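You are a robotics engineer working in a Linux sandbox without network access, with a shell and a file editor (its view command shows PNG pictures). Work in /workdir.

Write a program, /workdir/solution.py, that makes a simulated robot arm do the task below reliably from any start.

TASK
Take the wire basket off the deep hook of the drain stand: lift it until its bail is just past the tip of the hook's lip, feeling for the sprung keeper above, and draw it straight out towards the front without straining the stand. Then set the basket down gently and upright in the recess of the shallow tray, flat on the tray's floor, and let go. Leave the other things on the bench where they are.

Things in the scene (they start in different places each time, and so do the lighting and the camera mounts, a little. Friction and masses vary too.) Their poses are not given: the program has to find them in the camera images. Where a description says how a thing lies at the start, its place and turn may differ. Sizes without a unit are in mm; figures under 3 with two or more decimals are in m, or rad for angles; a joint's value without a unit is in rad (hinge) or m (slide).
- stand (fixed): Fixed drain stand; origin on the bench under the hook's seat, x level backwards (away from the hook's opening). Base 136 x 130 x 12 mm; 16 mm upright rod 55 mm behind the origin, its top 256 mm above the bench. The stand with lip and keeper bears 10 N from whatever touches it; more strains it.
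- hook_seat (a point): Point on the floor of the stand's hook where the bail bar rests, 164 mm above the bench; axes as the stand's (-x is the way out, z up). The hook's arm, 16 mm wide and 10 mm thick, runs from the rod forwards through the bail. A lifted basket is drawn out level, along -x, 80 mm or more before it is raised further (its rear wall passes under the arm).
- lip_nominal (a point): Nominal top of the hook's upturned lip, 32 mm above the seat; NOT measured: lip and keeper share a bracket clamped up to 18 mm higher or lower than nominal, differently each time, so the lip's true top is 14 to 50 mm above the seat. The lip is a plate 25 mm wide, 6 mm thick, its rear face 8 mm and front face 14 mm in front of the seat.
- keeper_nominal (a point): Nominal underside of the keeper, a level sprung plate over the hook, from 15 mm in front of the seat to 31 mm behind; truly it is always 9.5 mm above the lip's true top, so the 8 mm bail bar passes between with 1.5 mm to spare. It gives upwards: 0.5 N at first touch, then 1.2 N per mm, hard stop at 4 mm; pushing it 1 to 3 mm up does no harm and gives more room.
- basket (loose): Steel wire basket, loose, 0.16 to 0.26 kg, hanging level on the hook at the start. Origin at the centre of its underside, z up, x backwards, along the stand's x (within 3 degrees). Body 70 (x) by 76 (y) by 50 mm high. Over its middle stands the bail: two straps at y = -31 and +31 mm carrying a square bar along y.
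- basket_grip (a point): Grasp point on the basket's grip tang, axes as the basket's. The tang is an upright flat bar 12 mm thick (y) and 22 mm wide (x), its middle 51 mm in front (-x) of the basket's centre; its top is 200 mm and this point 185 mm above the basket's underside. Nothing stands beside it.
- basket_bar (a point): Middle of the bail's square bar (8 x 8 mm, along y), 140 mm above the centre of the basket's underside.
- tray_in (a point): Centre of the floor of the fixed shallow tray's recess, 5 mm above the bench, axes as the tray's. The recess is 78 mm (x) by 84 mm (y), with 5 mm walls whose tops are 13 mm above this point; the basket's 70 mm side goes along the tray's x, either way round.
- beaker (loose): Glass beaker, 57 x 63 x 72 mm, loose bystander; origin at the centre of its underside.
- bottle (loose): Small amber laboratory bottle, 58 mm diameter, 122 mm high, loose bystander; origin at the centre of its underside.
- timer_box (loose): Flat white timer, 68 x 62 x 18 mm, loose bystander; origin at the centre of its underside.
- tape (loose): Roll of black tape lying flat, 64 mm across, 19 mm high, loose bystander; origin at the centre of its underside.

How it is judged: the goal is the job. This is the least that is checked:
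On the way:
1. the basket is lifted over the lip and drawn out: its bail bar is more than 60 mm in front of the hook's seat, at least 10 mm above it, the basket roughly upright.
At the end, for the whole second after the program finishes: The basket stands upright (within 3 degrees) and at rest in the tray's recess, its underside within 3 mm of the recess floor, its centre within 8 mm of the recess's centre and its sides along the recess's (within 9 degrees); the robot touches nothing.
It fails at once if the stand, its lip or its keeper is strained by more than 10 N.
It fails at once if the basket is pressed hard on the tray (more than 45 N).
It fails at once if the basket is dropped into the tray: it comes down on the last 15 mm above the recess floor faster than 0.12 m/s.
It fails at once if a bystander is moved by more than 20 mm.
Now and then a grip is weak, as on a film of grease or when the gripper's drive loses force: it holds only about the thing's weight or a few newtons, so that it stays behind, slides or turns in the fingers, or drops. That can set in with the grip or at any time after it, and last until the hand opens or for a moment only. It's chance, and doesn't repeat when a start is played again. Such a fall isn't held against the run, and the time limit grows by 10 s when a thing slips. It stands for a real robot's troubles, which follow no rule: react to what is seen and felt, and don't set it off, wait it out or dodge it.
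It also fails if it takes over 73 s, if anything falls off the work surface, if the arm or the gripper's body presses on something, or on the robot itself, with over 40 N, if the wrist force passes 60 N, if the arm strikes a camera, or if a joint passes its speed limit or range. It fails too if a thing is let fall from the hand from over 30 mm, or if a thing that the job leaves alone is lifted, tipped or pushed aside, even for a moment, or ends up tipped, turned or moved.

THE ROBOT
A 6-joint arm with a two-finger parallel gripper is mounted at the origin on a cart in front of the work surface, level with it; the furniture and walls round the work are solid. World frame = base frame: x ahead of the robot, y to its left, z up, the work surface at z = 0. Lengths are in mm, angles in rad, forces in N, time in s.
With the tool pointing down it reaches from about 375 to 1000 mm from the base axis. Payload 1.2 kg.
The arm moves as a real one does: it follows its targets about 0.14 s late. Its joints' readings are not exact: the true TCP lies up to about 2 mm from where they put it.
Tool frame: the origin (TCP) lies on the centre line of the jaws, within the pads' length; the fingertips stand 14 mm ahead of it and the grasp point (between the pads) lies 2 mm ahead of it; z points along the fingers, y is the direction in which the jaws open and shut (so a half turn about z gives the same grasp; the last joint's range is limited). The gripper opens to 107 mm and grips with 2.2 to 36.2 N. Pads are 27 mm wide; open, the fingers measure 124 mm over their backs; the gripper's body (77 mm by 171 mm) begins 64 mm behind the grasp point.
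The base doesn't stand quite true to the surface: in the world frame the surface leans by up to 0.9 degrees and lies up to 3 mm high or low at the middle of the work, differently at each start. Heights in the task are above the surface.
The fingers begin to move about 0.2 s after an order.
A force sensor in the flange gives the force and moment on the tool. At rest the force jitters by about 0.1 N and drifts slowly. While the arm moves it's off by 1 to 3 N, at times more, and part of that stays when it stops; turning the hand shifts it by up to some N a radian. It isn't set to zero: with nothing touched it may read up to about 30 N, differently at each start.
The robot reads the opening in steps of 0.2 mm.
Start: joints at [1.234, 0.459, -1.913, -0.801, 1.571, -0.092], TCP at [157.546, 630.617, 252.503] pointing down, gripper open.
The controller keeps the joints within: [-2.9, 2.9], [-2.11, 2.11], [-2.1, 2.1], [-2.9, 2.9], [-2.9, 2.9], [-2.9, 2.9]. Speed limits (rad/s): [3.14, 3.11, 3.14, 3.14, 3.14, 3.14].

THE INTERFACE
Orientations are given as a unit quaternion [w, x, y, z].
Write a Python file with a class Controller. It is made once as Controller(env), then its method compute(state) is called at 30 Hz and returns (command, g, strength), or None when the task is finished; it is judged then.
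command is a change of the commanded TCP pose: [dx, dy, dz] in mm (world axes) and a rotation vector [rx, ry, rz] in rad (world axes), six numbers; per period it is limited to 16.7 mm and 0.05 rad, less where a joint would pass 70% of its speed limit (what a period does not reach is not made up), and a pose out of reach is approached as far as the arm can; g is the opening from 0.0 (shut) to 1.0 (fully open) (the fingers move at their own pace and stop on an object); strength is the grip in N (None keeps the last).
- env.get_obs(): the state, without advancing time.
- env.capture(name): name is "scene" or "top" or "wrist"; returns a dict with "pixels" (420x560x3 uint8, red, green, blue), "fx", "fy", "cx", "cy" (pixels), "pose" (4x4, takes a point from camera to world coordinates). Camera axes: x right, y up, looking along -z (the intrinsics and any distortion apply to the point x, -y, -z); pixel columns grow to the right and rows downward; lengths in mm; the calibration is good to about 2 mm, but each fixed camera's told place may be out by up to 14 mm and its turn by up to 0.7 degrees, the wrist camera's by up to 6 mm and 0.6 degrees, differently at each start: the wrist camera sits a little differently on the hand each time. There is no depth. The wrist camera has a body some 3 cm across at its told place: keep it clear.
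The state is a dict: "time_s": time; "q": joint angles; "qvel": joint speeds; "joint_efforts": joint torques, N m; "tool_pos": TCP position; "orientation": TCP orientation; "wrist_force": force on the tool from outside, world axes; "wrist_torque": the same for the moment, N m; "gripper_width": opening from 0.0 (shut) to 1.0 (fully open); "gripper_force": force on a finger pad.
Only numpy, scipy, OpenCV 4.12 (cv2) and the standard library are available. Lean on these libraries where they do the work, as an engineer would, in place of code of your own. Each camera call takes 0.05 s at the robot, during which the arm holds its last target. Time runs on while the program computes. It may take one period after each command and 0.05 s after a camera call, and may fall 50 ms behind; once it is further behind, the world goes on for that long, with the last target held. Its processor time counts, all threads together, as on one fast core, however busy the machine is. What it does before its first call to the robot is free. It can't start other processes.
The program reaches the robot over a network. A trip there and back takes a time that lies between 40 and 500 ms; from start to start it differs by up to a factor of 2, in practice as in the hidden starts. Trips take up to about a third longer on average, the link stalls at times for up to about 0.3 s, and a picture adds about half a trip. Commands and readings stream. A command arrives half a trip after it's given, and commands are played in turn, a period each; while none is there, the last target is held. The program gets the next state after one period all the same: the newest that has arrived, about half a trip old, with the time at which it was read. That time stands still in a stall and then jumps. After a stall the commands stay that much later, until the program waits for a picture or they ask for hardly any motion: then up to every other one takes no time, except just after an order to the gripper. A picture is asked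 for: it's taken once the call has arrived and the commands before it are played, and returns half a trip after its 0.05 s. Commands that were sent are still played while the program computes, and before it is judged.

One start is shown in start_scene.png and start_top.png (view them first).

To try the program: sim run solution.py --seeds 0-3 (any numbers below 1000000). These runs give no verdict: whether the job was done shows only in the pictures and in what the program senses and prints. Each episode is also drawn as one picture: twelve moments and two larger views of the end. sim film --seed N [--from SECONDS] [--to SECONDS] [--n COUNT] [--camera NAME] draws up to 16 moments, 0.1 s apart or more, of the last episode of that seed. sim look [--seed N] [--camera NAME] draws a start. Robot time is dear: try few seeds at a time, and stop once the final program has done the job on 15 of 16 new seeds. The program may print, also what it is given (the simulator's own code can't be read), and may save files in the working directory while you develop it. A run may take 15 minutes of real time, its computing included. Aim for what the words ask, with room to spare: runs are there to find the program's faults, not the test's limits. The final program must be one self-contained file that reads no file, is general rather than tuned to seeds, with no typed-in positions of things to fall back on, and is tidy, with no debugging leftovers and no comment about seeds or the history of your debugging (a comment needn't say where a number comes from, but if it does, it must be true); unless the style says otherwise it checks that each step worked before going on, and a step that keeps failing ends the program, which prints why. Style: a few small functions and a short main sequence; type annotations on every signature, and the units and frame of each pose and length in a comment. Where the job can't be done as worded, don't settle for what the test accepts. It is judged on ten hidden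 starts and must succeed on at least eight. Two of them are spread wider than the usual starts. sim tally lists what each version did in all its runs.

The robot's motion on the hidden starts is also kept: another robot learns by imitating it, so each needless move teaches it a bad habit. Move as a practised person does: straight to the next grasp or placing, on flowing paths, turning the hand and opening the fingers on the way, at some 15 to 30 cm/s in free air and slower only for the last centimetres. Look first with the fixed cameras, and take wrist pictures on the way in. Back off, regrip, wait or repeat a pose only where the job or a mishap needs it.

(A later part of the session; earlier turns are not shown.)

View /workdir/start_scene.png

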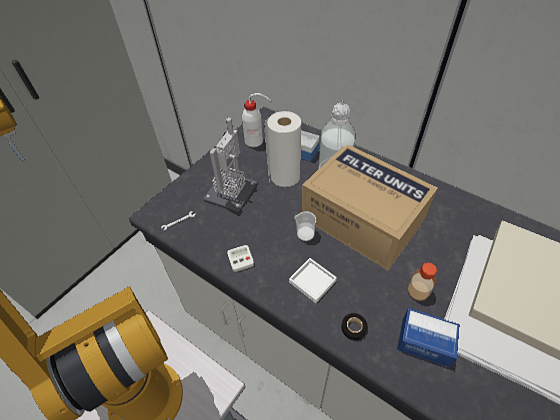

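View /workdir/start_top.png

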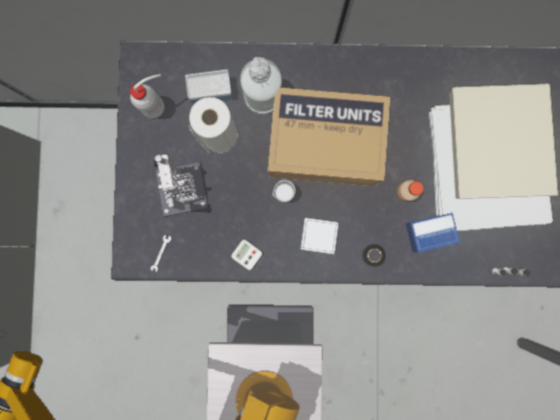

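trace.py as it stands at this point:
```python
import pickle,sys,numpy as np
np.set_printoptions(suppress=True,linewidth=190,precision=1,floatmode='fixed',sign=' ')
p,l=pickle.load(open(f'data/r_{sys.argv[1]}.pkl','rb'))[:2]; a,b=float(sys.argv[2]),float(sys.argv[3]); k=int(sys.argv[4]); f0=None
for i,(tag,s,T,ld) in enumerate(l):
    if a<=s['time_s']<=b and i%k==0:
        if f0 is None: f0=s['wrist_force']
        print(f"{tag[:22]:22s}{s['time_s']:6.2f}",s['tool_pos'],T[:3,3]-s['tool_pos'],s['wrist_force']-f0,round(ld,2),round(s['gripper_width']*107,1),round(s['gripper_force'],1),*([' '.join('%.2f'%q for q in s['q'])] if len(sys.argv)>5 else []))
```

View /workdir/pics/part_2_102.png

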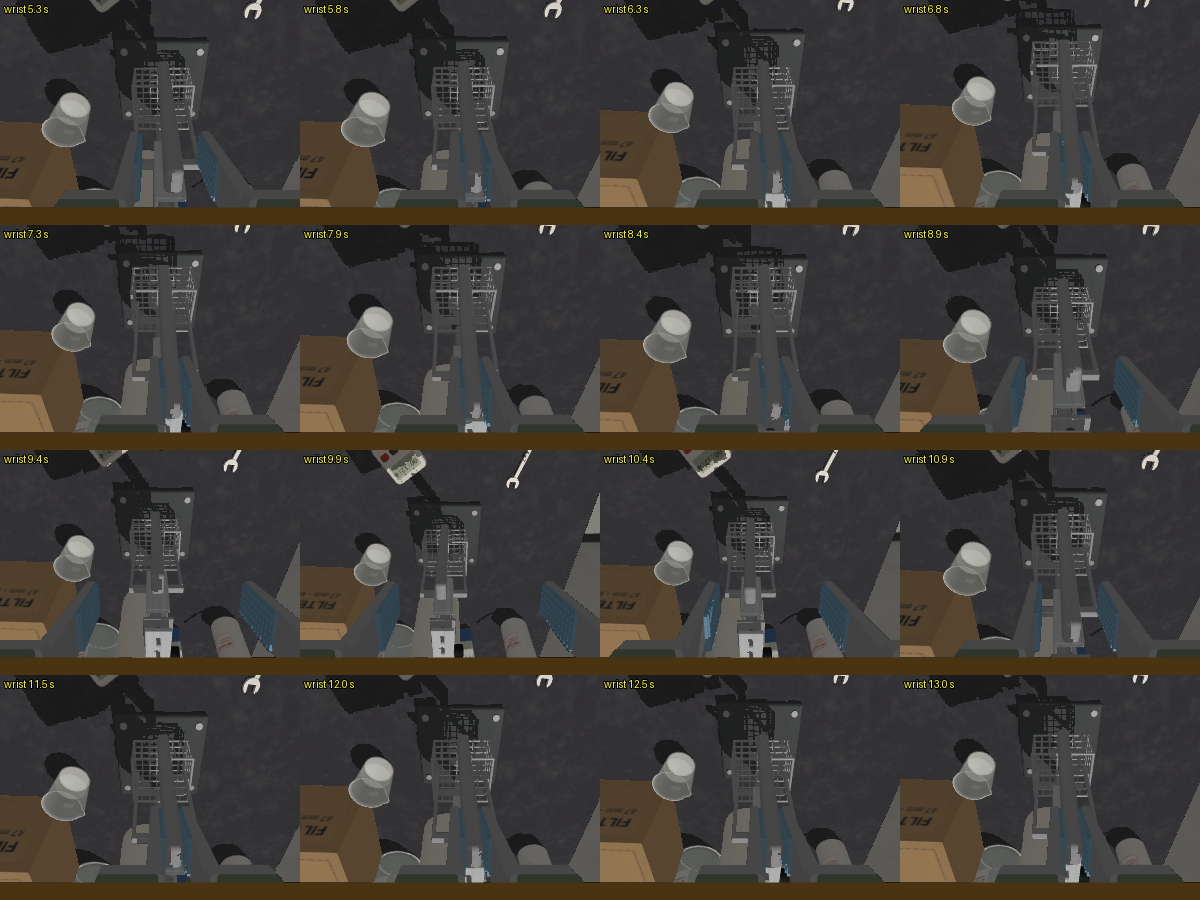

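```bash
cd /workdir && sim run test.py --seeds 102; sim run solution.py --seeds 104-107
```

```text
seed 102: ran (16.73 s, 0.37 s of it while the program computed)
  peaks (forces smoothed over 0.04 s; joint_speed as a share of its limit): {'wrist_N': 4.74, 'joint_speed': 0.5}
  printed:
    Done: the basket stands in the tray.
    95740761 lean 0.35 stand [539.9 168.2  -0.4] tray [ 506.9 -182.     2.6] maxq3 1.91 maxq4 2.29
      pic (2, 'B') 0.76 [-15.3  -5.9  -0.4   0.4  -0.4  -0.4   0.2  -0.1  -0.1  -0.2  18.6]
      pic (2, 'K') 0.83 
      pic (3, 'B') 0.58 [-1.2 -0.1 -0.3  0.  -1.1  0.4  0.5 -0.9 -2.1  0.   0.   0.3]
      pic (3, 'T') 0.90 
      pic (4, 'B') 0.74 [-0.4 -0.1 -1.2  0.3 -0.7 -0.4]
      min grip force 35.9986674785614
seed 102 drawn, picture: /workdir/pics/film_42_102.png
1 run
seed 104: ran (17.05 s, 0.29 s of it while the program computed)
  peaks (forces smoothed over 0.04 s; joint_speed as a share of its limit): {'wrist_N': 8.2, 'joint_speed': 0.51}
  printed:
    Done: the basket stands in the tray.
seed 105: ran (16.82 s, 0.29 s of it while the program computed)
  peaks (forces smoothed over 0.04 s; joint_speed as a share of its limit): {'wrist_N': 7.48, 'joint_speed': 0.52}
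  printed:
    Done: the basket stands in the tray.
seed 106: ran (16.35 s, 0.31 s of it while the program computed)
  peaks (forces smoothed over 0.04 s; joint_speed as a share of its limit): {'wrist_N': 5.56, 'joint_speed': 0.5}
  printed:
    Done: the basket stands in the tray.
seed 107: ran (16.51 s, 0.31 s of it while the program computed)
  peaks (forces smoothed over 0.04 s; joint_speed as a share of its limit): {'wrist_N': 7.15, 'joint_speed': 0.5}
  printed:
    Done: the basket stands in the tray.
seed 104 drawn, picture: /workdir/pics/film_46_104.png
seed 105 drawn, picture: /workdir/pics/film_46_105.png
seed 106 drawn, picture: /workdir/pics/film_46_106.png
seed 107 drawn, picture: /workdir/pics/film_46_107.png
4 run
```

```bash
cd /workdir && sim run solution.py --seeds 108-111; sim run solution.py --seeds 112-115
```

```text
seed 108: ran (17.17 s, 0.31 s of it while the program computed)
  peaks (forces smoothed over 0.04 s; joint_speed as a share of its limit): {'wrist_N': 4.96, 'joint_speed': 0.51}
  printed:
    Done: the basket stands in the tray.
seed 109: ran (16.57 s, 0.25 s of it while the program computed)
  peaks (forces smoothed over 0.04 s; joint_speed as a share of its limit): {'wrist_N': 6.92, 'joint_speed': 0.5}
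  printed:
    Done: the basket stands in the tray.
seed 110: ran (15.91 s, 0.33 s of it while the program computed)
  peaks (forces smoothed over 0.04 s; joint_speed as a share of its limit): {'wrist_N': 4.88, 'joint_speed': 0.49}
  printed:
    Done: the basket stands in the tray.
seed 111: ran (22.91 s, 0.3 s of it while the program computed)
  peaks (forces smoothed over 0.04 s; joint_speed as a share of its limit): {'wrist_N': 7.51, 'joint_speed': 0.49}
  printed:
    The basket slipped at the hook.
    Done: the basket stands in the tray.
seed 108 drawn, picture: /workdir/pics/film_50_108.png
seed 109 drawn, picture: /workdir/pics/film_50_109.png
seed 110 drawn, picture: /workdir/pics/film_50_110.png
seed 111 drawn, picture: /workdir/pics/film_50_111.png
4 run
seed 112: ran (16.02 s, 0.29 s of it while the program computed)
  peaks (forces smoothed over 0.04 s; joint_speed as a share of its limit): {'wrist_N': 4.76, 'joint_speed': 0.51}
  printed:
    Done: the basket stands in the tray.
seed 113: ran (16.36 s, 0.29 s of it while the program computed)
  peaks (forces smoothed over 0.04 s; joint_speed as a share of its limit): {'wrist_N': 9.35, 'joint_speed': 0.5}
  printed:
    Done: the basket stands in the tray.
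seed 114: ran (34.27 s, 0.31 s of it while the program computed)
  peaks (forces smoothed over 0.04 s; joint_speed as a share of its limit): {'wrist_N': 6.25, 'joint_speed': 0.47}
  printed:
    The basket slipped at the hook.
    The basket slipped at the hook.
    The basket slipped at the hook.
    The basket slipped at the hook.
    Stopped: the basket does not come off the hook.
seed 115: ran (15.87 s, 0.23 s of it while the program computed)
  peaks (forces smoothed over 0.04 s; joint_speed as a share of its limit): {'wrist_N': 4.75, 'joint_speed': 0.48}
  printed:
    Done: the basket stands in the tray.
seed 112 drawn, picture: /workdir/pics/film_54_112.png
seed 113 drawn, picture: /workdir/pics/film_54_113.png
seed 114 drawn, picture: /workdir/pics/film_54_114.png
seed 115 drawn, picture: /workdir/pics/film_54_115.png
4 run
```

```bash
cd /workdir && sim film --seed 114 --from 5.3 --to 15 --n 16 --camera wrist; sim run test.py --seeds 114
```

View /workdir/pics/film_54_114.png

```text
picture: /workdir/pics/part_3_114.png
seed 114: ran (35.5 s, 0.41 s of it while the program computed)
  peaks (forces smoothed over 0.04 s; joint_speed as a share of its limit): {'wrist_N': 6.09, 'joint_speed': 0.47}
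  printed:
    The basket slipped at the hook.
    The basket slipped at the hook.
    The basket slipped at the hook.
    Done: the basket stands in the tray.
    94938422 lean 0.05 stand [468.4 177.7  -5. ] tray [ 424.  -130.5    1. ] maxq3 1.94 maxq4 2.48
      pic (2, 'B') 0.79 [19.3  7.9 -5.  -0.6 -0.1  1.8 -0.6  1.8 -0.4  0.1 17. ]
      pic (2, 'K') 0.76 
      pic (3, 'B') 0.75 [ 1.2 -0.2 -1.4 -0.   0.1 -0.1  2.  -0.2  0.   0.   0.   0.6]
      pic (3, 'T') 0.00 
      pic (4, 'B') 0.73 [ 0.4 -0.6 -1.4 -0.1 -0.2 -0.1 -2.1  1.4  0.1 -0.3 19.3]
      pic (4, 'K') 0.64 
      pic (5, 'B') 0.75 [ 1.  -0.3 -3.8 -0.   2.5 -0.1  0.   0.   0.   0.   0.   0. ]
      pic (5, 'T') 0.00 
      pic (6, 'B') 0.75 [ 0.3 -0.3  1.4 -0.1  0.5 -0.1 -2.1  1.3  1.3 -0.6 15.8]
      pic (6, 'K') 0.65 
      pic (7, 'B') 0.72 [-0.5 -0.3 -3.3  0.1 -1.7 -0.1  1.8 -0.5  0.   0.   0.   0.5]
      pic (7, 'T') 0.94 
      pic (8, 'B') 0.76 [-0.7  0.3  0.1  0.2 -0.1  0.2  0.9  1.6 -0.3 -1.  16.4]
      pic (8, 'K') 0.70 
      pic (9, 'B') 0.76 [ 1.6 -0.3 -2.  -0.   0.1  0.1 -0.1  4.3  1.   0.   0.   0.5]
      pic (9, 'T') 0.94 
      pic (10, 'B') 0.80 [ 0.1 -0.7 -0.3 -0.5 -0.3  1.1]
      min grip force 23.978404998779297
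    turn_over/follow@0.0 settle/wait@4.1 grip/follow@4.5 grip/wait@5.5 lift_to_keeper/follow@6.0 lift_to_keeper/creep@6.7 take_from_hook/draw_out@7.9 draw_out/follow@8.0 save_at_hook/follow@8.2 save_at_hook/wait@10.0 let_go/wait@10.2 let_go/follow@10.6 settle/wait@11.5 grip/follow@11.8 grip/wait@12.7 lift_to_keeper/follow@13.2 save_at_hook/follow@13.6 save_at_hook/wait@14.5 let_go/wait@14.7 let_go/follow@15.1 settle/wait@15.9 grip/follow@16.2 grip/wait@17.1 lift_to_keeper/follow@17.6 lift_to_keeper/creep@18.4 take_from_hook/draw_out@20.0 draw_out/follow@20.0 save_at_hook/follow@20.3 save_at_hook/wait@22.1 let_go/wait@22.3 let_go/follow@22.7 settle/wait@23.6 grip/follow@23.9 grip/wait@24.8 lift_to_keeper/follow@25.3 lift_to_keeper/creep@26.0 take_from_hook/draw_out@27.3 draw_out/follow@27.3 carry/follow@28.7 settle/wait@30.1 lower/follow@30.5 lower/creep@31.6 set_down/lower@32.9 let_go/wait@32.9 let_go/follow@33.3 run@34.0
seed 114 drawn, picture: /workdir/pics/film_55_114.png
1 run
```

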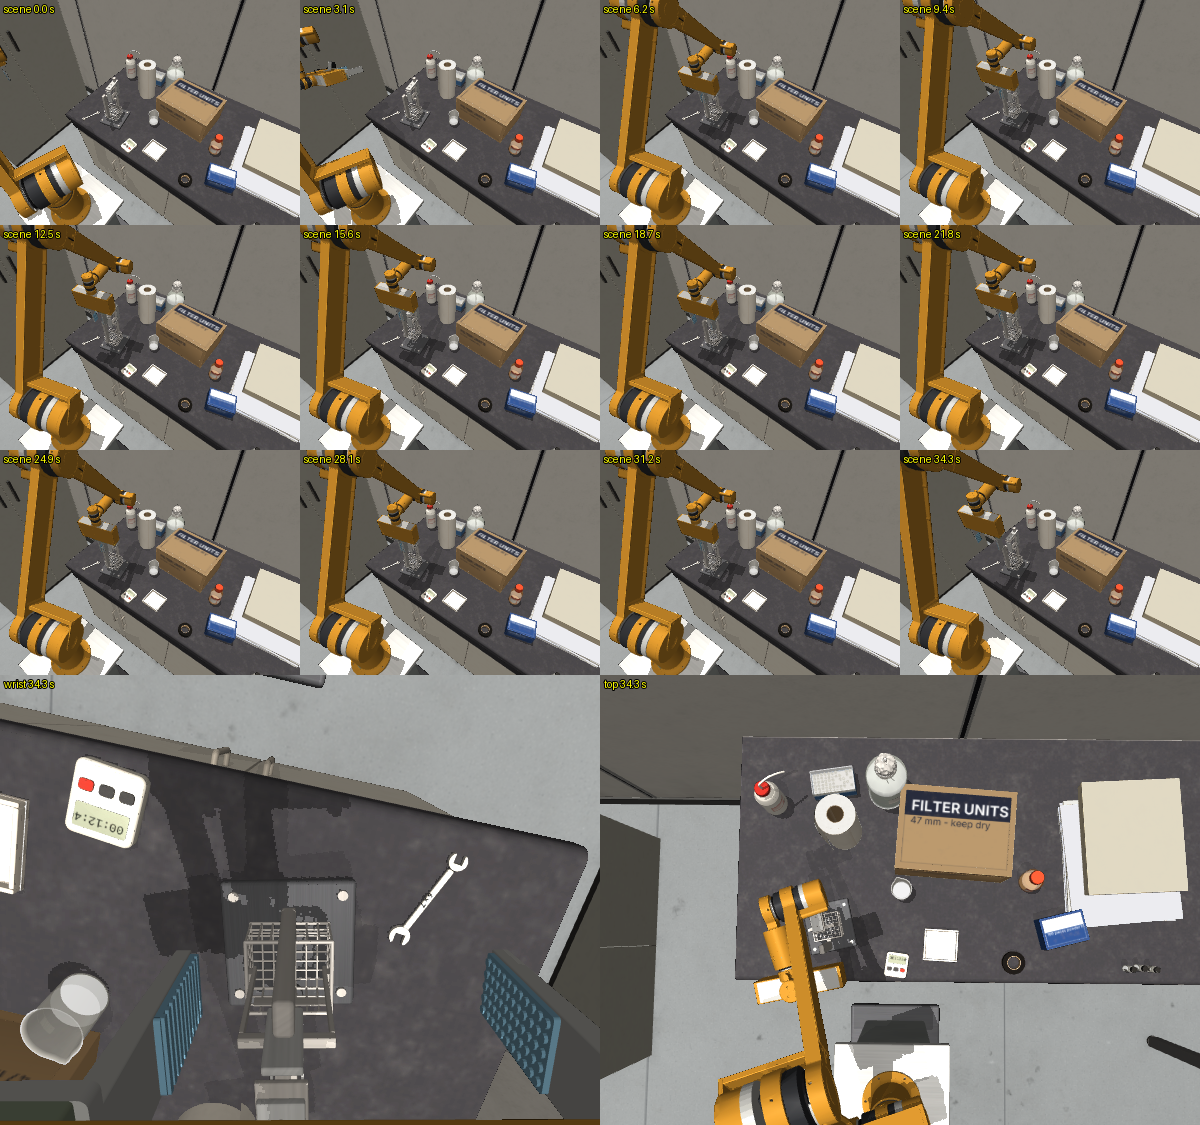

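```bash
cd /workdir && python3 trace.py 94938422 5.7 8.7 1; echo;  python3 trace.py 94938422 12.9 13.7 1; echo; python3 trace.py 94938422 19.2 20.8 1; echo;  python3 trace.py 94938422 26.8 28.6 2
```

```text
grip/wait               5.72 [ 417.2  169.9  200.0] [ 0.2  0.4 -0.5] [ 0.0  0.0  0.0] -0.13 42.0 0.0
grip/wait               5.76 [ 417.3  169.9  199.9] [ 0.1  0.4 -0.4] [-0.2  0.2 -0.3] -0.09 41.7 0.0
grip/wait               5.79 [ 417.3  169.9  199.8] [ 0.0  0.4 -0.3] [-0.3 -0.2 -0.0] -0.01 38.5 0.0
grip/wait               5.83 [ 417.3  169.9  199.8] [ 0.0  0.4 -0.3] [ 0.2 -0.1 -0.1] -0.03 33.5 0.0
grip/wait               5.86 [ 417.4  169.9  199.7] [ 0.0  0.4 -0.2] [ 0.1  0.1 -0.2] 0.01 27.4 0.0
grip/wait               5.89 [ 417.4  169.9  199.7] [-0.0  0.4 -0.2] [ 0.2  0.0 -0.2] 0.07 20.9 0.0
grip/wait               5.92 [ 417.4  169.9  199.7] [-0.0  0.4 -0.2] [-0.1 -0.1  0.1] -0.05 14.1 0.0
lift_to_keeper/follow   5.96 [ 417.4  169.9  199.7] [ 0.0  0.5  0.5] [ 0.1  0.0  0.2] -0.13 11.9 36.0
lift_to_keeper/follow   5.99 [ 417.4  169.9  199.7] [ 0.1  0.5  1.8] [-0.2  0.1  0.2] -0.19 11.9 36.0
lift_to_keeper/follow   6.03 [ 417.4  169.9  199.7] [ 0.1  0.5  3.8] [-0.1  0.1  0.2] -0.29 11.9 36.0
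lift_to_keeper/follow   6.06 [ 417.4  169.9  199.7] [ 0.2  0.6  6.2] [-0.1  0.1  0.2] -0.38 11.9 36.0
lift_to_keeper/follow   6.09 [ 417.4  169.9  199.7] [ 0.3  0.6  8.5] [-0.0  0.4  0.6] -0.37 11.9 36.0
lift_to_keeper/follow   6.12 [ 417.4  169.9  199.7] [  0.4   0.7  10.8] [-0.4 -0.1  0.9] -0.38 11.9 36.0
lift_to_keeper/follow   6.16 [ 417.4  169.9  199.7] [  0.5   0.7  13.1] [ 0.6  0.3  0.1] -1.49 11.9 36.0
lift_to_keeper/follow   6.19 [ 417.3  169.8  199.8] [  0.7   0.8  15.3] [-0.0  0.1 -2.9] -0.61 11.9 36.0
lift_to_keeper/follow   6.22 [ 417.0  169.8  200.5] [  1.1   0.9  17.0] [-0.6  0.3 -3.5] 1.76 11.9 36.0
lift_to_keeper/follow   6.26 [ 416.9  169.7  201.6] [  1.3   1.0  18.2] [-0.1 -0.0 -3.5] 3.02 11.9 36.0
lift_to_keeper/follow   6.29 [ 416.9  169.7  203.3] [  1.3   1.1  18.8] [ 0.1  0.2 -3.4] 3.23 11.9 36.0
lift_to_keeper/follow   6.33 [ 417.1  169.8  205.4] [  1.3   1.1  19.1] [-0.1  0.3 -3.3] 2.64 11.9 36.0
lift_to_keeper/follow   6.36 [ 417.3  169.8  207.7] [  1.1   1.1  19.1] [-0.1  0.3 -3.5] 2.58 11.9 36.0
lift_to_keeper/follow   6.39 [ 417.5  169.9  210.1] [  1.0   1.0  19.0] [-0.8 -0.4 -3.1] 2.44 11.9 36.0
lift_to_keeper/follow   6.42 [ 417.7  169.9  212.7] [  0.9   1.0  18.8] [-0.5  0.3 -2.7] 2.43 11.9 36.0
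lift_to_keeper/follow   6.46 [ 417.9  170.0  215.2] [  0.8   1.0  18.6] [-0.1  1.1 -2.9] 2.43 11.9 36.0
lift_to_keeper/follow   6.49 [ 418.0  170.0  217.7] [  0.8   1.0  18.5] [-0.3  0.2 -2.9] 2.43 11.9 36.0
lift_to_keeper/follow   6.53 [ 418.1  170.0  220.1] [  0.7   1.1  18.4] [-0.4 -0.2 -2.7] 2.32 11.9 36.0
lift_to_keeper/follow   6.56 [ 418.3  170.1  222.5] [  0.7   1.1  18.3] [-0.3 -0.2 -3.2] 2.32 11.9 36.0
lift_to_keeper/follow   6.59 [ 418.4  170.1  224.9] [  0.7   1.1  17.9] [-0.3 -0.2 -3.2] 2.42 11.9 36.0
lift_to_keeper/follow   6.62 [ 418.5  170.1  227.2] [  0.6   1.1  16.9] [-0.2 -0.1 -3.7] 2.5 11.9 36.0
lift_to_keeper/follow   6.66 [ 418.6  170.2  229.6] [  0.5   1.1  14.9] [-1.0  0.7 -3.6] 2.52 11.9 36.0
lift_to_keeper/creep    6.69 [ 418.7  170.2  231.9] [  0.4   1.0  12.6] [-1.4  0.2 -3.3] 2.45 11.9 36.0
lift_to_keeper/creep    6.72 [ 418.8  170.2  234.2] [  0.3   1.0  10.3] [-0.8  0.4 -3.7] 2.48 11.9 36.0
lift_to_keeper/creep    6.76 [ 418.9  170.2  236.5] [ 0.2  1.0  8.0] [ 0.1 -0.6 -3.4] 2.47 11.9 36.0
lift_to_keeper/creep    6.79 [ 419.0  170.3  238.6] [ 0.1  0.9  5.9] [-0.7  0.1 -3.1] 2.38 11.9 36.0
lift_to_keeper/creep    6.83 [ 419.1  170.3  240.5] [ 0.0  0.9  4.0] [-0.6 -0.2 -3.1] 2.32 11.9 36.0
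lift_to_keeper/creep    6.86 [ 419.2  170.4  241.9] [-0.1  0.8  2.6] [-0.2 -0.1 -2.8] 2.26 11.9 36.0
lift_to_keeper/creep    6.89 [ 419.2  170.5  242.9] [-0.1  0.8  1.8] [-0.3  0.1 -2.5] 2.13 11.9 36.0
lift_to_keeper/creep    6.92 [ 419.2  170.5  243.4] [-0.1  0.7  1.3] [-0.6 -0.4 -2.6] 2.1 11.9 36.0
lift_to_keeper/creep    6.96 [ 419.2  170.5  243.8] [-0.0  0.7  1.2] [-0.4 -0.4 -3.0] 2.32 11.9 36.0
lift_to_keeper/creep    6.99 [ 419.1  170.5  243.9] [-0.0  0.7  1.2] [-0.1 -0.4 -3.1] 2.43 11.9 36.0
lift_to_keeper/creep    7.03 [ 419.1  170.5  243.9] [ 0.0  0.7  1.3] [-0.3  0.1 -2.9] 2.37 11.9 36.0
lift_to_keeper/creep    7.06 [ 419.0  170.6  244.0] [ 0.1  0.7  1.4] [-0.3 -0.2 -3.2] 2.41 11.9 36.0
lift_to_keeper/creep    7.09 [ 419.0  170.6  244.1] [ 0.1  0.7  1.5] [-0.2 -0.2 -3.2] 2.43 11.9 36.0
lift_to_keeper/creep    7.12 [ 419.0  170.6  244.1] [ 0.1  0.7  1.5] [-0.2  0.3 -2.9] 2.43 11.9 36.0
lift_to_keeper/creep    7.16 [ 419.0  170.6  244.2] [ 0.1  0.7  1.6] [-0.1 -0.0 -3.0] 2.49 11.9 36.0
lift_to_keeper/creep    7.19 [ 419.0  170.6  244.3] [ 0.1  0.6  1.7] [ 0.0  0.0 -3.0] 2.5 11.9 36.0
lift_to_keeper/creep    7.22 [ 419.0  170.6  244.4] [ 0.1  0.6  1.7] [ 0.0 -0.4 -2.8] 2.53 11.9 36.0
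lift_to_keeper/creep    7.26 [ 419.0  170.6  244.5] [ 0.1  0.6  1.8] [-0.0 -0.2 -3.0] 2.52 11.9 36.0
lift_to_keeper/creep    7.29 [ 419.0  170.6  244.6] [ 0.1  0.6  1.8] [-0.2 -0.1 -2.8] 2.45 11.9 36.0
lift_to_keeper/creep    7.33 [ 419.0  170.6  244.8] [ 0.1  0.6  1.7] [-0.0  0.4 -2.9] 2.49 11.9 36.0
lift_to_keeper/creep    7.36 [ 419.0  170.6  245.0] [ 0.1  0.6  1.7] [ 0.1  0.3 -3.6] 2.53 11.9 36.0
lift_to_keeper/creep    7.39 [ 419.0  170.6  245.2] [ 0.1  0.6  1.7] [-0.1  0.4 -3.0] 2.55 11.9 36.0
lift_to_keeper/creep    7.42 [ 419.0  170.6  245.4] [ 0.1  0.6  1.6] [ 0.1  0.3 -3.0] 2.52 11.9 36.0
lift_to_keeper/creep    7.46 [ 419.0  170.6  245.6] [ 0.1  0.6  1.6] [-0.1  0.3 -3.6] 2.55 11.9 36.0
lift_to_keeper/creep    7.49 [ 419.0  170.7  245.8] [ 0.1  0.6  1.6] [-0.0  0.0 -3.2] 2.56 11.9 36.0
lift_to_keeper/creep    7.53 [ 419.0  170.7  245.9] [ 0.1  0.6  1.5] [-0.0 -0.1 -3.1] 2.51 11.9 36.0
lift_to_keeper/creep    7.56 [ 419.0  170.7  246.1] [ 0.1  0.6  1.5] [ 0.0  0.2 -2.9] 2.45 11.9 36.0
lift_to_keeper/creep    7.59 [ 419.0  170.7  246.2] [ 0.1  0.6  1.5] [-0.4  0.0 -3.0] 2.42 11.9 36.0
lift_to_keeper/creep    7.62 [ 419.0  170.7  246.4] [ 0.1  0.6  1.5] [-0.2  0.0 -3.4] 2.47 11.9 36.0
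lift_to_keeper/creep    7.66 [ 419.0  170.7  246.6] [ 0.1  0.6  1.5] [-0.1  0.2 -3.2] 2.48 11.9 36.0
lift_to_keeper/creep    7.69 [ 419.0  170.7  246.7] [ 0.1  0.6  1.5] [-0.4 -0.1 -2.8] 2.46 11.9 36.0
lift_to_keeper/creep    7.72 [ 419.0  170.7  246.9] [ 0.1  0.6  1.5] [-0.1 -0.0 -2.9] 2.49 11.9 36.0
lift_to_keeper/creep    7.76 [ 419.0  170.7  247.0] [ 0.1  0.6  1.5] [-0.3  0.0 -3.1] 2.55 11.9 36.0
lift_to_keeper/creep    7.79 [ 419.0  170.7  247.2] [ 0.1  0.6  1.5] [-0.2  0.4 -3.3] 2.58 11.9 36.0
lift_to_keeper/creep    7.83 [ 419.0  170.7  247.3] [ 0.1  0.6  1.5] [-0.2  0.1 -3.1] 2.57 11.9 36.0
lift_to_keeper/creep    7.86 [ 419.0  170.7  247.5] [ 0.1  0.6  1.5] [ 0.1  0.3 -3.7] 2.59 11.9 36.0
lift_to_keeper/creep    7.89 [ 419.0  170.7  247.6] [ 0.0  0.6  1.5] [-0.0 -0.0 -4.3] 3.01 11.9 36.0
take_from_hook/draw_ou  7.92 [ 419.0  170.7  247.7] [ 0.0  0.6  1.5] [-0.2  0.2 -4.1] 3.38 11.9 36.0
draw_out/follow         7.96 [ 419.0  170.7  247.8] [-0.4  0.5  1.4] [ 0.1  0.2 -4.6] 3.23 11.9 36.0
draw_out/follow         7.99 [ 419.0  170.7  247.9] [-0.9  0.4  1.2] [-0.2 -0.1 -4.8] 3.14 11.9 36.0
draw_out/follow         8.03 [ 419.0  170.7  248.1] [-1.3  0.3  1.1] [-0.1 -0.1 -5.0] 3.3 11.9 36.0
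draw_out/follow         8.06 [ 419.1  170.7  248.2] [-1.8  0.2  1.0] [ 0.1  0.2 -4.8] 3.38 11.9 36.0
draw_out/follow         8.09 [ 419.0  170.7  248.3] [-2.2  0.1  0.8] [ 0.4  0.0 -4.5] 3.32 11.9 36.0
draw_out/follow         8.12 [ 419.0  170.7  248.4] [-2.7 -0.0  0.7] [ 0.4  0.3 -5.4] 3.25 11.9 36.0
draw_out/follow         8.16 [ 419.0  170.7  248.6] [-3.1 -0.2  0.6] [ 0.5  0.2 -5.1] 3.45 11.9 36.0
draw_out/follow         8.19 [ 418.9  170.7  248.7] [-3.5 -0.2  0.5] [ 0.7  0.3 -5.4] 2.86 11.9 36.0
save_at_hook/follow     8.22 [ 418.6  170.6  248.8] [-3.1 -0.2 -0.3] [ 0.7  0.2 -5.6] 2.35 11.9 36.0
save_at_hook/follow     8.45 [ 415.8  169.9  249.0] [-0.3  0.5 -1.5] [ 0.6  0.6 -5.7] 2.87 11.9 36.0
save_at_hook/follow     8.48 [ 415.7  169.9  249.0] [-0.2  0.5 -2.5] [ 0.3  0.3 -5.8] 3.06 11.9 36.0
save_at_hook/follow     8.52 [ 415.6  169.9  249.0] [-0.1  0.5 -3.5] [ 0.7  0.9 -5.8] 1.41 12.1 9.0
save_at_hook/follow     8.55 [ 415.6  169.9  249.0] [-0.1  0.5 -4.5] [ 0.7  0.2 -5.1] 0.68 12.1 9.0
save_at_hook/follow     8.58 [ 415.6  169.9  249.0] [ 0.1  0.5 -5.5] [ 0.1  0.3 -4.1] 2.25 12.1 9.0
save_at_hook/follow     8.62 [ 415.4  169.8  248.9] [ 0.3  0.6 -6.4] [-0.3  0.2 -2.9] 3.66 12.1 9.0
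save_at_hook/follow     8.65 [ 415.3  169.8  248.7] [ 0.4  0.6 -7.2] [-0.5  0.1 -2.9] 4.01 12.1 9.0
save_at_hook/follow     8.68 [ 415.4  169.8  248.2] [ 0.3  0.5 -7.7] [-0.4  0.1 -2.8] 2.97 12.1 9.0

grip/wait              12.92 [ 415.3  169.7  199.4] [ 0.7 -0.1 -1.1] [ 0.0  0.0  0.0] -0.36 42.0 0.0
grip/wait              12.95 [ 415.3  169.7  199.3] [ 0.7 -0.1 -1.0] [ 0.3 -0.1  0.1] -0.29 41.7 0.0
grip/wait              12.98 [ 415.4  169.8  199.2] [ 0.6 -0.1 -0.9] [ 0.8  0.0  0.6] -0.33 38.5 0.0
grip/wait              13.02 [ 415.4  169.8  199.2] [ 0.6 -0.1 -0.9] [ 0.2  0.2  0.5] -0.37 33.5 0.0
grip/wait              13.05 [ 415.4  169.8  199.1] [ 0.6 -0.1 -0.8] [ 0.3  0.2  0.3] -0.27 27.4 0.0
grip/wait              13.08 [ 415.4  169.8  199.1] [ 0.5 -0.1 -0.8] [ 0.6  0.3  0.1] -0.32 20.9 0.0
grip/wait              13.12 [ 415.4  169.7  199.1] [ 0.5 -0.1 -0.8] [ 0.5 -0.0  0.5] -0.34 14.1 0.0
lift_to_keeper/follow  13.15 [ 415.4  169.7  199.1] [ 0.6 -0.0 -0.1] [ 0.2  0.0  0.9] 0.18 11.9 36.0
lift_to_keeper/follow  13.18 [ 415.4  169.7  199.1] [ 0.6 -0.0  1.2] [ 0.6  0.4  0.7] -0.05 11.9 36.0
lift_to_keeper/follow  13.22 [ 415.4  169.7  199.1] [ 0.7  0.0  3.2] [ 0.3  0.2  0.8] -0.75 11.9 36.0
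lift_to_keeper/follow  13.25 [ 415.4  169.7  199.1] [ 0.8  0.1  5.6] [ 0.3  0.6  0.8] -0.63 11.9 36.0
lift_to_keeper/follow  13.28 [ 415.4  169.7  199.1] [ 0.8  0.1  7.9] [ 0.3  0.1  0.7] -0.51 11.9 36.0
lift_to_keeper/follow  13.32 [ 415.4  169.6  199.1] [  0.9   0.2  10.2] [ 0.3  0.4  1.0] -0.48 11.9 36.0
lift_to_keeper/follow  13.35 [ 415.4  169.7  199.1] [  1.0   0.2  12.6] [ 0.5  0.6  0.4] -1.18 11.9 36.0
lift_to_keeper/follow  13.38 [ 415.3  169.6  199.2] [  1.2   0.3  14.7] [ 0.6  0.4 -2.2] -0.45 11.9 36.0
lift_to_keeper/follow  13.42 [ 415.1  169.6  199.9] [  1.5   0.4  16.4] [ 0.3 -0.2 -2.8] 1.6 11.9 36.0
lift_to_keeper/follow  13.45 [ 415.0  169.5  201.0] [  1.7   0.5  17.6] [ 0.1 -0.2 -3.3] 2.8 11.9 36.0
lift_to_keeper/follow  13.48 [ 415.0  169.5  202.7] [  1.8   0.6  18.2] [ 0.6 -0.7 -3.0] 2.76 11.9 36.0
lift_to_keeper/follow  13.52 [ 415.1  169.6  204.8] [  1.7   0.6  18.5] [ 0.6 -0.6 -3.0] 2.27 11.9 36.0
lift_to_keeper/follow  13.55 [ 415.4  169.6  207.1] [  1.5   0.5  18.5] [ 0.3  0.0 -2.2] 0.6 11.9 24.0
save_at_hook/follow    13.58 [ 415.7  169.7  209.5] [  1.2   0.4  15.4] [ 0.3 -0.1 -2.7] -1.28 11.9 17.8

lift_to_keeper/creep   19.22 [ 420.0  171.8  247.1] [ 0.5  0.1  0.9] [ 0.0  0.0  0.0] 1.51 11.9 36.0
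lift_to_keeper/creep   19.25 [ 420.0  171.8  247.3] [ 0.5  0.1  0.9] [ 0.1  0.0 -0.0] 1.48 11.9 36.0
lift_to_keeper/creep   19.28 [ 420.0  171.8  247.4] [ 0.5  0.1  0.9] [ 0.0 -0.2 -0.1] 1.46 11.9 36.0
lift_to_keeper/creep   19.32 [ 420.0  171.8  247.6] [ 0.5  0.1  0.9] [ 0.2 -0.1  0.4] 1.45 11.9 36.0
lift_to_keeper/creep   19.35 [ 420.0  171.8  247.7] [ 0.5  0.1  0.9] [ 0.0  0.3 -0.1] 1.42 11.9 36.0
lift_to_keeper/creep   19.38 [ 420.0  171.8  247.9] [ 0.5  0.1  0.9] [ 0.6 -0.2  0.3] 1.51 11.9 36.0
lift_to_keeper/creep   19.42 [ 420.0  171.8  248.0] [ 0.5  0.1  0.9] [ 0.3 -0.2 -0.0] 1.59 11.9 36.0
lift_to_keeper/creep   19.45 [ 420.0  171.8  248.2] [ 0.5  0.1  0.9] [ 0.1  0.1  0.1] 1.58 11.9 36.0
lift_to_keeper/creep   19.48 [ 420.0  171.8  248.3] [ 0.5  0.0  0.9] [ 0.2 -0.1  0.1] 1.56 11.9 36.0
lift_to_keeper/creep   19.52 [ 420.0  171.8  248.5] [ 0.5  0.0  0.9] [ 0.0 -0.2  0.2] 1.52 11.9 36.0
lift_to_keeper/creep   19.55 [ 420.0  171.8  248.6] [ 0.5  0.1  0.9] [ 0.2 -0.1 -0.2] 1.47 11.9 36.0
lift_to_keeper/creep   19.58 [ 420.0  171.8  248.8] [ 0.5  0.1  0.9] [ 0.1 -0.1  0.1] 1.47 11.9 36.0
lift_to_keeper/creep   19.62 [ 420.0  171.9  248.9] [ 0.5  0.1  0.9] [ 0.1 -0.0 -0.2] 1.56 11.9 36.0
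lift_to_keeper/creep   19.65 [ 420.0  171.9  249.1] [ 0.5  0.1  0.9] [ 0.0  0.1 -0.3] 1.59 11.9 36.0
lift_to_keeper/creep   19.68 [ 420.0  171.9  249.2] [ 0.5  0.0  0.9] [ 0.0  0.1 -0.0] 1.55 11.9 36.0
lift_to_keeper/creep   19.72 [ 420.0  171.9  249.4] [ 0.5  0.0  0.9] [-0.1  0.2 -0.1] 1.51 11.9 36.0
lift_to_keeper/creep   19.75 [ 420.0  171.9  249.6] [ 0.5  0.0  0.9] [ 0.1 -0.1 -0.4] 1.52 11.9 36.0
lift_to_keeper/creep   19.78 [ 420.0  171.9  249.7] [ 0.5  0.0  0.9] [-0.1 -0.3 -0.9] 1.77 11.9 36.0
lift_to_keeper/creep   19.82 [ 420.0  171.9  249.8] [ 0.5  0.0  0.9] [ 0.2 -0.0 -1.0] 2.01 11.9 36.0
lift_to_keeper/creep   19.85 [ 420.0  171.9  249.9] [ 0.5  0.1  1.0] [ 0.2 -0.6 -1.6] 2.09 11.9 36.0
lift_to_keeper/creep   19.88 [ 420.0  171.9  250.0] [ 0.5  0.1  1.0] [ 0.3 -0.2 -1.4] 2.09 11.9 36.0
lift_to_keeper/creep   19.92 [ 420.0  171.9  250.2] [ 0.5  0.1  1.0] [ 0.3 -0.4 -1.6] 2.09 11.9 36.0
lift_to_keeper/creep   19.95 [ 420.0  171.9  250.3] [ 0.5  0.1  1.0] [ 0.3 -0.3 -1.6] 2.17 11.9 36.0
take_from_hook/draw_ou 19.98 [ 420.0  171.9  250.4] [ 0.5  0.1  1.5] [ 0.2 -0.3 -1.7] 2.25 11.9 36.0
draw_out/follow        20.02 [ 420.0  171.9  250.6] [ 0.0 -0.0  1.3] [ 0.4 -0.5 -2.1] 2.36 11.9 36.0
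draw_out/follow        20.05 [ 420.0  171.9  250.7] [-0.4 -0.2  1.2] [ 0.6 -0.2 -2.4] 2.51 11.9 36.0
draw_out/follow        20.08 [ 420.0  171.9  250.9] [-0.9 -0.3  1.1] [ 0.4 -0.3 -2.5] 2.58 11.9 36.0
draw_out/follow        20.12 [ 420.0  171.9  251.0] [-1.3 -0.4  0.9] [ 0.3 -0.6 -2.7] 2.53 11.9 36.0
draw_out/follow        20.15 [ 420.0  171.9  251.2] [-1.8 -0.5  0.7] [ 0.2 -0.2 -3.1] 2.52 11.9 36.0
draw_out/follow        20.18 [ 420.0  171.9  251.4] [-2.2 -0.6  0.5] [ 0.5 -0.2 -2.9] 2.15 11.9 36.0
draw_out/follow        20.22 [ 420.0  171.9  251.6] [-2.6 -0.7  0.4] [ 0.5 -0.3 -3.4] 2.15 11.9 36.0
draw_out/follow        20.25 [ 419.9  171.9  251.8] [-3.0 -0.8  0.1] [ 1.0  0.1 -3.4] 2.03 11.9 36.0
save_at_hook/follow    20.28 [ 419.7  171.8  252.0] [-2.7 -0.7 -0.7] [ 1.0  0.0 -3.4] 1.79 11.9 36.0
save_at_hook/follow    20.50 [ 416.8  171.2  252.3] [ 0.2 -0.1 -2.0] [ 1.1  0.0 -3.6] 2.37 11.9 36.0
save_at_hook/follow    20.53 [ 416.7  171.2  252.3] [ 0.4 -0.1 -3.1] [ 1.3 -0.2 -3.9] 2.64 11.9 36.0
save_at_hook/follow    20.57 [ 416.6  171.2  252.3] [ 0.5 -0.1 -4.0] [ 1.7  0.8 -3.6] -0.27 12.1 9.0
save_at_hook/follow    20.60 [ 416.7  171.2  252.3] [ 0.5 -0.1 -5.0] [ 1.6 -0.1 -2.6] -1.73 12.1 9.0
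save_at_hook/follow    20.63 [ 416.6  171.1  252.3] [ 0.7 -0.0 -6.1] [ 0.8 -0.3 -1.2] 1.05 12.1 9.0
save_at_hook/follow    20.67 [ 416.4  171.1  252.3] [ 0.9  0.0 -7.0] [-0.2 -0.5 -0.2] 3.02 12.1 9.0
save_at_hook/follow    20.70 [ 416.2  171.0  252.2] [ 1.2  0.1 -8.0] [ 0.1 -0.3  0.9] 3.05 12.1 9.0
save_at_hook/follow    20.73 [ 416.2  171.0  252.0] [ 1.2  0.1 -8.7] [ 0.2 -0.1  5.7] 0.87 12.1 9.0
save_at_hook/follow    20.77 [ 416.2  171.0  251.8] [ 1.3  0.1 -9.5] [-0.4 -0.6  7.3] 0.02 12.1 9.0
save_at_hook/follow    20.80 [ 416.3  171.0  251.2] [ 1.3  0.1 -9.9] [-0.7 -0.6  7.7] 1.01 12.1 9.0

lift_to_keeper/creep   26.84 [ 420.7  171.9  246.4] [ 0.6  0.0  0.9] [ 0.0  0.0  0.0] 2.33 11.9 36.0
lift_to_keeper/creep   26.91 [ 420.7  171.9  246.7] [ 0.6  0.0  0.9] [-0.0 -0.1 -0.2] 2.41 11.9 36.0
lift_to_keeper/creep   26.98 [ 420.7  171.9  247.0] [ 0.6  0.0  0.9] [-0.1 -0.3 -0.1] 2.29 11.9 36.0
lift_to_keeper/creep   27.04 [ 420.7  171.9  247.3] [ 0.6  0.0  0.9] [ 0.1 -0.1  0.1] 2.32 11.9 36.0
lift_to_keeper/creep   27.11 [ 420.7  171.9  247.6] [ 0.6  0.0  0.9] [-0.1 -0.0 -0.1] 2.31 11.9 36.0
lift_to_keeper/creep   27.18 [ 420.7  171.9  247.9] [ 0.6  0.0  0.9] [ 0.3  0.1 -0.1] 2.45 11.9 36.0
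lift_to_keeper/creep   27.24 [ 420.7  171.9  248.2] [ 0.6  0.0  0.9] [ 0.5 -0.1 -1.1] 2.73 11.9 36.0
take_from_hook/draw_ou 27.31 [ 420.7  171.9  248.4] [ 0.6  0.1  1.5] [ 0.6 -0.3 -1.4] 3.11 11.9 36.0
draw_out/follow        27.38 [ 420.7  171.9  248.7] [-0.3 -0.2  1.2] [ 0.4  0.0 -1.6] 3.2 11.9 36.0
draw_out/follow        27.44 [ 420.7  171.9  249.0] [-1.2 -0.4  1.0] [ 0.6  0.1 -2.1] 3.25 11.9 36.0
draw_out/follow        27.51 [ 420.7  171.9  249.4] [-2.1 -0.6  0.6] [ 0.8  0.3 -2.3] 3.05 11.9 36.0
draw_out/follow        27.57 [ 420.6  171.9  249.8] [-3.0 -0.8  0.1] [ 1.2  0.4 -2.6] 3.0 11.9 36.0
draw_out/follow        27.64 [ 419.9  171.8  250.1] [-3.2 -0.9 -0.2] [ 0.9  0.1 -2.6] 2.81 11.9 36.0
draw_out/follow        27.71 [ 418.9  171.5  250.2] [-3.1 -0.8 -0.3] [ 1.7  0.1 -3.6] 3.43 11.9 36.0
draw_out/follow        27.77 [ 417.9  171.3  250.2] [-3.0 -0.8 -0.3] [ 1.4  0.1 -3.6] 3.25 11.9 36.0
draw_out/follow        27.84 [ 417.0  171.1  250.3] [-3.0 -0.8 -0.3] [ 1.5 -0.3 -3.2] 3.35 11.9 36.0
draw_out/follow        27.91 [ 416.1  170.9  250.3] [-3.0 -0.8 -0.3] [ 1.5 -0.3 -3.3] 3.37 11.9 36.0
draw_out/follow        27.98 [ 415.1  170.6  250.3] [-2.6 -0.7 -0.3] [ 1.5 -0.2 -3.1] 3.26 11.9 36.0
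draw_out/follow        28.04 [ 414.2  170.4  250.3] [-4.6 -1.2 -0.3] [ 1.6 -0.3 -3.1] 3.18 11.9 36.0
draw_out/follow        28.11 [ 413.3  170.2  250.2] [-9.1 -2.3 -0.3] [ 0.9  0.2 -3.5] 3.14 11.9 36.0
draw_out/follow        28.18 [ 412.4  170.0  250.2] [-16.1  -3.9  -0.3] [ 1.1 -0.2 -3.4] 3.01 11.9 36.0
draw_out/follow        28.24 [ 410.7  169.6  250.0] [-22.9  -5.5  -0.1] [ 1.8  0.5 -2.9] 2.11 11.9 36.0
draw_out/follow        28.31 [ 407.0  168.7  249.8] [-27.6  -6.6   0.2] [ 1.5 -0.0 -2.3] 1.66 11.9 36.0
draw_out/follow        28.38 [ 401.1  167.3  249.7] [-30.1  -7.2   0.3] [ 1.7 -0.4 -3.0] 2.23 11.9 36.0
draw_out/follow        28.44 [ 393.6  165.5  250.1] [-31.0  -7.3  -0.1] [ 1.0 -0.2  0.8] 1.92 11.9 36.0
draw_out/follow        28.51 [ 385.5  163.6  250.6] [-31.4  -7.5  -0.7] [ 0.6  0.0 -0.5] 2.84 11.9 36.0
draw_out/follow        28.57 [ 377.3  161.7  250.9] [-31.6  -7.5  -0.9] [ 0.3 -0.7  1.2] 2.08 11.9 36.0
```

```bash
cd /workdir && sim run test.py --seeds 113 | head -12; cat > an.py <<'E'
import pickle,glob,os,numpy as np
np.set_printoptions(suppress=True,linewidth=200,precision=2,floatmode='fixed',sign=' ')
for f in sorted(glob.glob('data/r_*.pkl'),key=os.path.getmtime):
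    try: p,l=pickle.load(open(f,'rb'))[:2]
    except Exception: continue
    if len(l[0])<4: continue
    tags=[a[0] for a in l]; F=np.array([a[1]['wrist_force'] for a in l]); L=np.array([a[3] for a in l]); P=np.array([a[1]['tool_pos'] for a in l]); T=np.array([a[2][:3,3] for a in l])
    for i in range(1,len(l)):
        if tags[i].endswith('draw_out') and tags[i-1].startswith('lift'):
            a=i
            while tags[a-1].startswith('lift'): a-=1
            lf=[k for k in range(a,i) if P[k,2]-P[a,2]>4]
            cr=[k for k in lf if tags[k].endswith('creep')]
            w=np.median(L[lf]); fz=np.median(F[lf,2]); fz2=np.median(F[lf[-15:],2])
            b=i+1
            while b<len(l) and tags[b].startswith('draw_out') and np.linalg.norm(T[b,:2]-T[i,:2])<9.2: b+=1
            f3=np.convolve(F[:,2],np.ones(3)/3)[:len(l)]; f2=np.convolve(F[:,2],np.ones(2)/2)[:len(l)]; l2=np.convolve(L,np.ones(2)/2)[:len(l)]
            pre=cr[:-7] or cr[:1]
            lean=np.arcsin(np.hypot(*l[i][2][:2,2]))
            print(f[7:-4],'lean %.2f w %.2f  pregrip %.2f'%(lean,w,L[a-5:a-1].mean()),'pre: dL %.2f dF %.2f'%((l2[pre]-w).max(),(fz-f2[pre]).max()),'| touch dF %.2f'%(fz-f2[i]),'| draw dL',np.array([(l2[i:b]-w).min(),(l2[i:b]-w).max()]),'dF',np.array([(fz-f3[i:b]).min(),(fz-f3[i+5:b]).min() if b>i+5 else 0,(fz-f3[i:b]).max()]),'fz2-fz %.2f'%(fz2-fz),tags[b][:8])
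E
python3 an.py
```

```text
seed 113: ran (16.92 s, 0.29 s of it while the program computed)
  peaks (forces smoothed over 0.04 s; joint_speed as a share of its limit): {'wrist_N': 8.56, 'joint_speed': 0.5}
  printed:
    Done: the basket stands in the tray.
    93366396 lean 0.2 stand [562.7 260.9   1.3] tray [ 410.5 -110.5    6.4] maxq3 2.00 maxq4 2.53
      pic (2, 'B') 0.76 [-15.2  -4.8   1.3   0.3   0.    4.6  -0.2   5.8  -0.   -2.  -13.6]
      pic (2, 'K') 0.80 
      pic (3, 'B') 0.73 [-0.8 -0.3 -0.1  0.1  1.4  0.1  2.5  1.2  0.1 -0.  -0.   0.4]
      pic (3, 'T') 0.88 
      pic (4, 'B') 0.77 [ 0.3  0.3  0.1  0.4 -0.2 -0.4]
      min grip force 6.8647125363349915
seed 113 drawn, picture: /workdir/pics/film_56_113.png
92430298 lean 0.36 w 1.95  pregrip 0.15 pre: dL 0.18 dF 0.14 | touch dF 1.35 | draw dL [ 0.70  1.80] dF [ 1.22  2.06  2.64] fz2-fz -0.12 draw_out
92081511 lean 0.37 w 2.40  pregrip 0.01 pre: dL 0.06 dF 0.35 | touch dF 0.97 | draw dL [ 0.68  1.71] dF [ 0.95  2.04  2.62] fz2-fz -0.09 draw_out
93434501 lean 0.35 w 1.79  pregrip -0.04 pre: dL 0.15 dF 0.80 | touch dF 1.36 | draw dL [ 0.71  1.66] dF [ 1.26  1.98  2.81] fz2-fz -0.21 draw_out
92886347 lean 0.35 w 1.67  pregrip -0.07 pre: dL 0.36 dF 0.48 | touch dF 0.67 | draw dL [ 0.55  1.64] dF [ 0.49  1.42  2.39] fz2-fz 0.06 draw_out
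96092504 lean 0.28 w 2.13  pregrip -0.03 pre: dL 0.03 dF 0.27 | touch dF 1.04 | draw dL [ 0.64  2.34] dF [ 1.01  1.99  3.84] fz2-fz -0.14 draw_out
91881006 lean 0.36 w 2.08  pregrip 0.09 pre: dL 0.08 dF 0.39 | touch dF 0.85 | draw dL [ 0.60  1.65] dF [ 0.57  1.67  2.40] fz2-fz 0.02 draw_out
92606339 lean 0.35 w 2.35  pregrip -0.08 pre: dL 0.06 dF 0.20 | touch dF 1.05 | draw dL [ 0.68  1.76] dF [ 0.72  1.26  1.98] fz2-fz 0.01 draw_out
94615974 lean 0.36 w 1.77  pregrip 0.06 pre: dL 0.03 dF 0.69 | touch dF 0.57 | draw dL [ 0.52  1.70] dF [ 0.26  1.47  2.01] fz2-fz 0.14 draw_out
92969641 lean 0.35 w 2.15  pregrip -0.07 pre: dL 0.20 dF 0.50 | touch dF 1.38 | draw dL [ 0.70  1.74] dF [ 1.24  1.91  2.84] fz2-fz -0.11 draw_out
91899910 lean 0.34 w 1.67  pregrip -0.15 pre: dL 0.23 dF 0.74 | touch dF 1.10 | draw dL [ 0.69  1.91] dF [ 1.02  1.83  2.75] fz2-fz -0.07 draw_out
90499909 lean 0.36 w 1.78  pregrip -0.10 pre: dL 0.13 dF 1.08 | touch dF 0.66 | draw dL [ 0.56  1.53] dF [ 0.56  1.27  2.36] fz2-fz 0.10 draw_out
92450614 lean 0.20 w 1.60  pregrip -0.00 pre: dL 0.04 dF 0.26 | touch dF 1.36 | draw dL [ 0.68  1.40] dF [ 1.29  1.60  2.32] fz2-fz -0.10 draw_out
93772194 lean 0.34 w 1.91  pregrip 0.00 pre: dL 0.07 dF 0.36 | touch dF 0.94 | draw dL [ 0.70  1.68] dF [ 0.94  1.38  2.26] fz2-fz -0.24 draw_out
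94762558 lean 0.36 w 2.46  pregrip 0.13 pre: dL 0.02 dF 0.62 | touch dF 0.77 | draw dL [ 0.70  1.87] dF [ 0.68  1.74  2.43] fz2-fz -0.02 draw_out
92026516 lean 0.35 w 2.32  pregrip -0.15 pre: dL 0.25 dF 0.44 | touch dF 1.26 | draw dL [ 0.70  1.69] dF [ 1.12  1.84  2.43] fz2-fz -0.09 draw_out
92128923 lean 0.21 w 2.30  pregrip -0.23 pre: dL 0.08 dF 0.41 | touch dF 0.83 | draw dL [ 0.58  1.68] dF [ 0.75  1.52  2.56] fz2-fz 0.11 draw_out
91700265 lean 0.36 w 2.19  pregrip -0.05 pre: dL 0.04 dF 0.42 | touch dF 0.95 | draw dL [ 0.68  1.33] dF [ 0.91  1.62  1.82] fz2-fz -0.04 save_at_
91700265 lean 0.36 w 2.19  pregrip -0.19 pre: dL 0.04 dF 0.27 | touch dF 1.21 | draw dL [ 0.62  2.52] dF [ 1.10  1.81  3.47] fz2-fz -0.05 draw_out
89755896 lean 0.35 w 2.12  pregrip -0.19 pre: dL 0.08 dF 0.37 | touch dF 0.85 | draw dL [ 0.58  0.75] dF [ 0.52  0.00  0.99] fz2-fz 0.00 save_at_
89755896 lean 0.35 w 2.11  pregrip -0.10 pre: dL 1.12 dF 0.42 | touch dF 0.62 | draw dL [ 0.58  2.12] dF [ 0.40  1.17  3.23] fz2-fz -0.03 draw_out
100601094 lean 0.36 w 1.83  pregrip 0.05 pre: dL 0.08 dF 0.37 | touch dF 1.03 | draw dL [ 0.70  1.79] dF [ 1.06  1.60  2.68] fz2-fz -0.20 draw_out
91948499 lean 0.34 w 1.76  pregrip -0.14 pre: dL 1.42 dF 0.29 | touch dF 1.31 | draw dL [ 0.71  1.42] dF [ 1.20  1.88  2.55] fz2-fz -0.13 draw_out
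97883058 lean 0.36 w 2.42  pregrip 0.01 pre: dL 0.05 dF 0.29 | touch dF 1.04 | draw dL [ 0.66  1.51] dF [ 0.94  1.53  2.26] fz2-fz -0.11 draw_out
93143790 lean 0.34 w 2.36  pregrip 0.05 pre: dL 0.16 dF 0.27 | touch dF 0.82 | draw dL [ 0.59  2.32] dF [ 0.59  1.34  3.00] fz2-fz -0.19 draw_out
94287926 lean 0.36 w 2.02  pregrip -0.05 pre: dL 0.02 dF 0.34 | touch dF 1.09 | draw dL [ 0.68  1.60] dF [ 1.12  1.98  2.57] fz2-fz -0.19 draw_out
95740761 lean 0.36 w 2.09  pregrip -0.03 pre: dL 0.06 dF 0.61 | touch dF 1.45 | draw dL [ 0.71  1.78] dF [ 1.29  1.77  2.78] fz2-fz 0.05 draw_out
94938422 lean 0.06 w 2.47  pregrip 0.01 pre: dL 0.09 dF 0.43 | touch dF 1.10 | draw dL [ 0.69  0.88] dF [ 0.94  1.69  2.23] fz2-fz -0.04 save_at_
94938422 lean 0.03 w 1.55  pregrip -0.68 pre: dL 0.18 dF 0.19 | touch dF 1.60 | draw dL [ 0.54  1.01] dF [ 1.58  2.72  3.15] fz2-fz -0.23 save_at_
94938422 lean 0.06 w 2.34  pregrip -0.06 pre: dL 0.27 dF 0.29 | touch dF 1.16 | draw dL [ 0.41  1.05] dF [ 1.10  1.85  3.40] fz2-fz 0.02 draw_out
93366396 lean 0.20 w 2.43  pregrip -0.06 pre: dL 1.84 dF 0.28 | touch dF 1.84 | draw dL [ 0.73  1.52] dF [ 1.78  2.54  3.22] fz2-fz -0.29 draw_out
```

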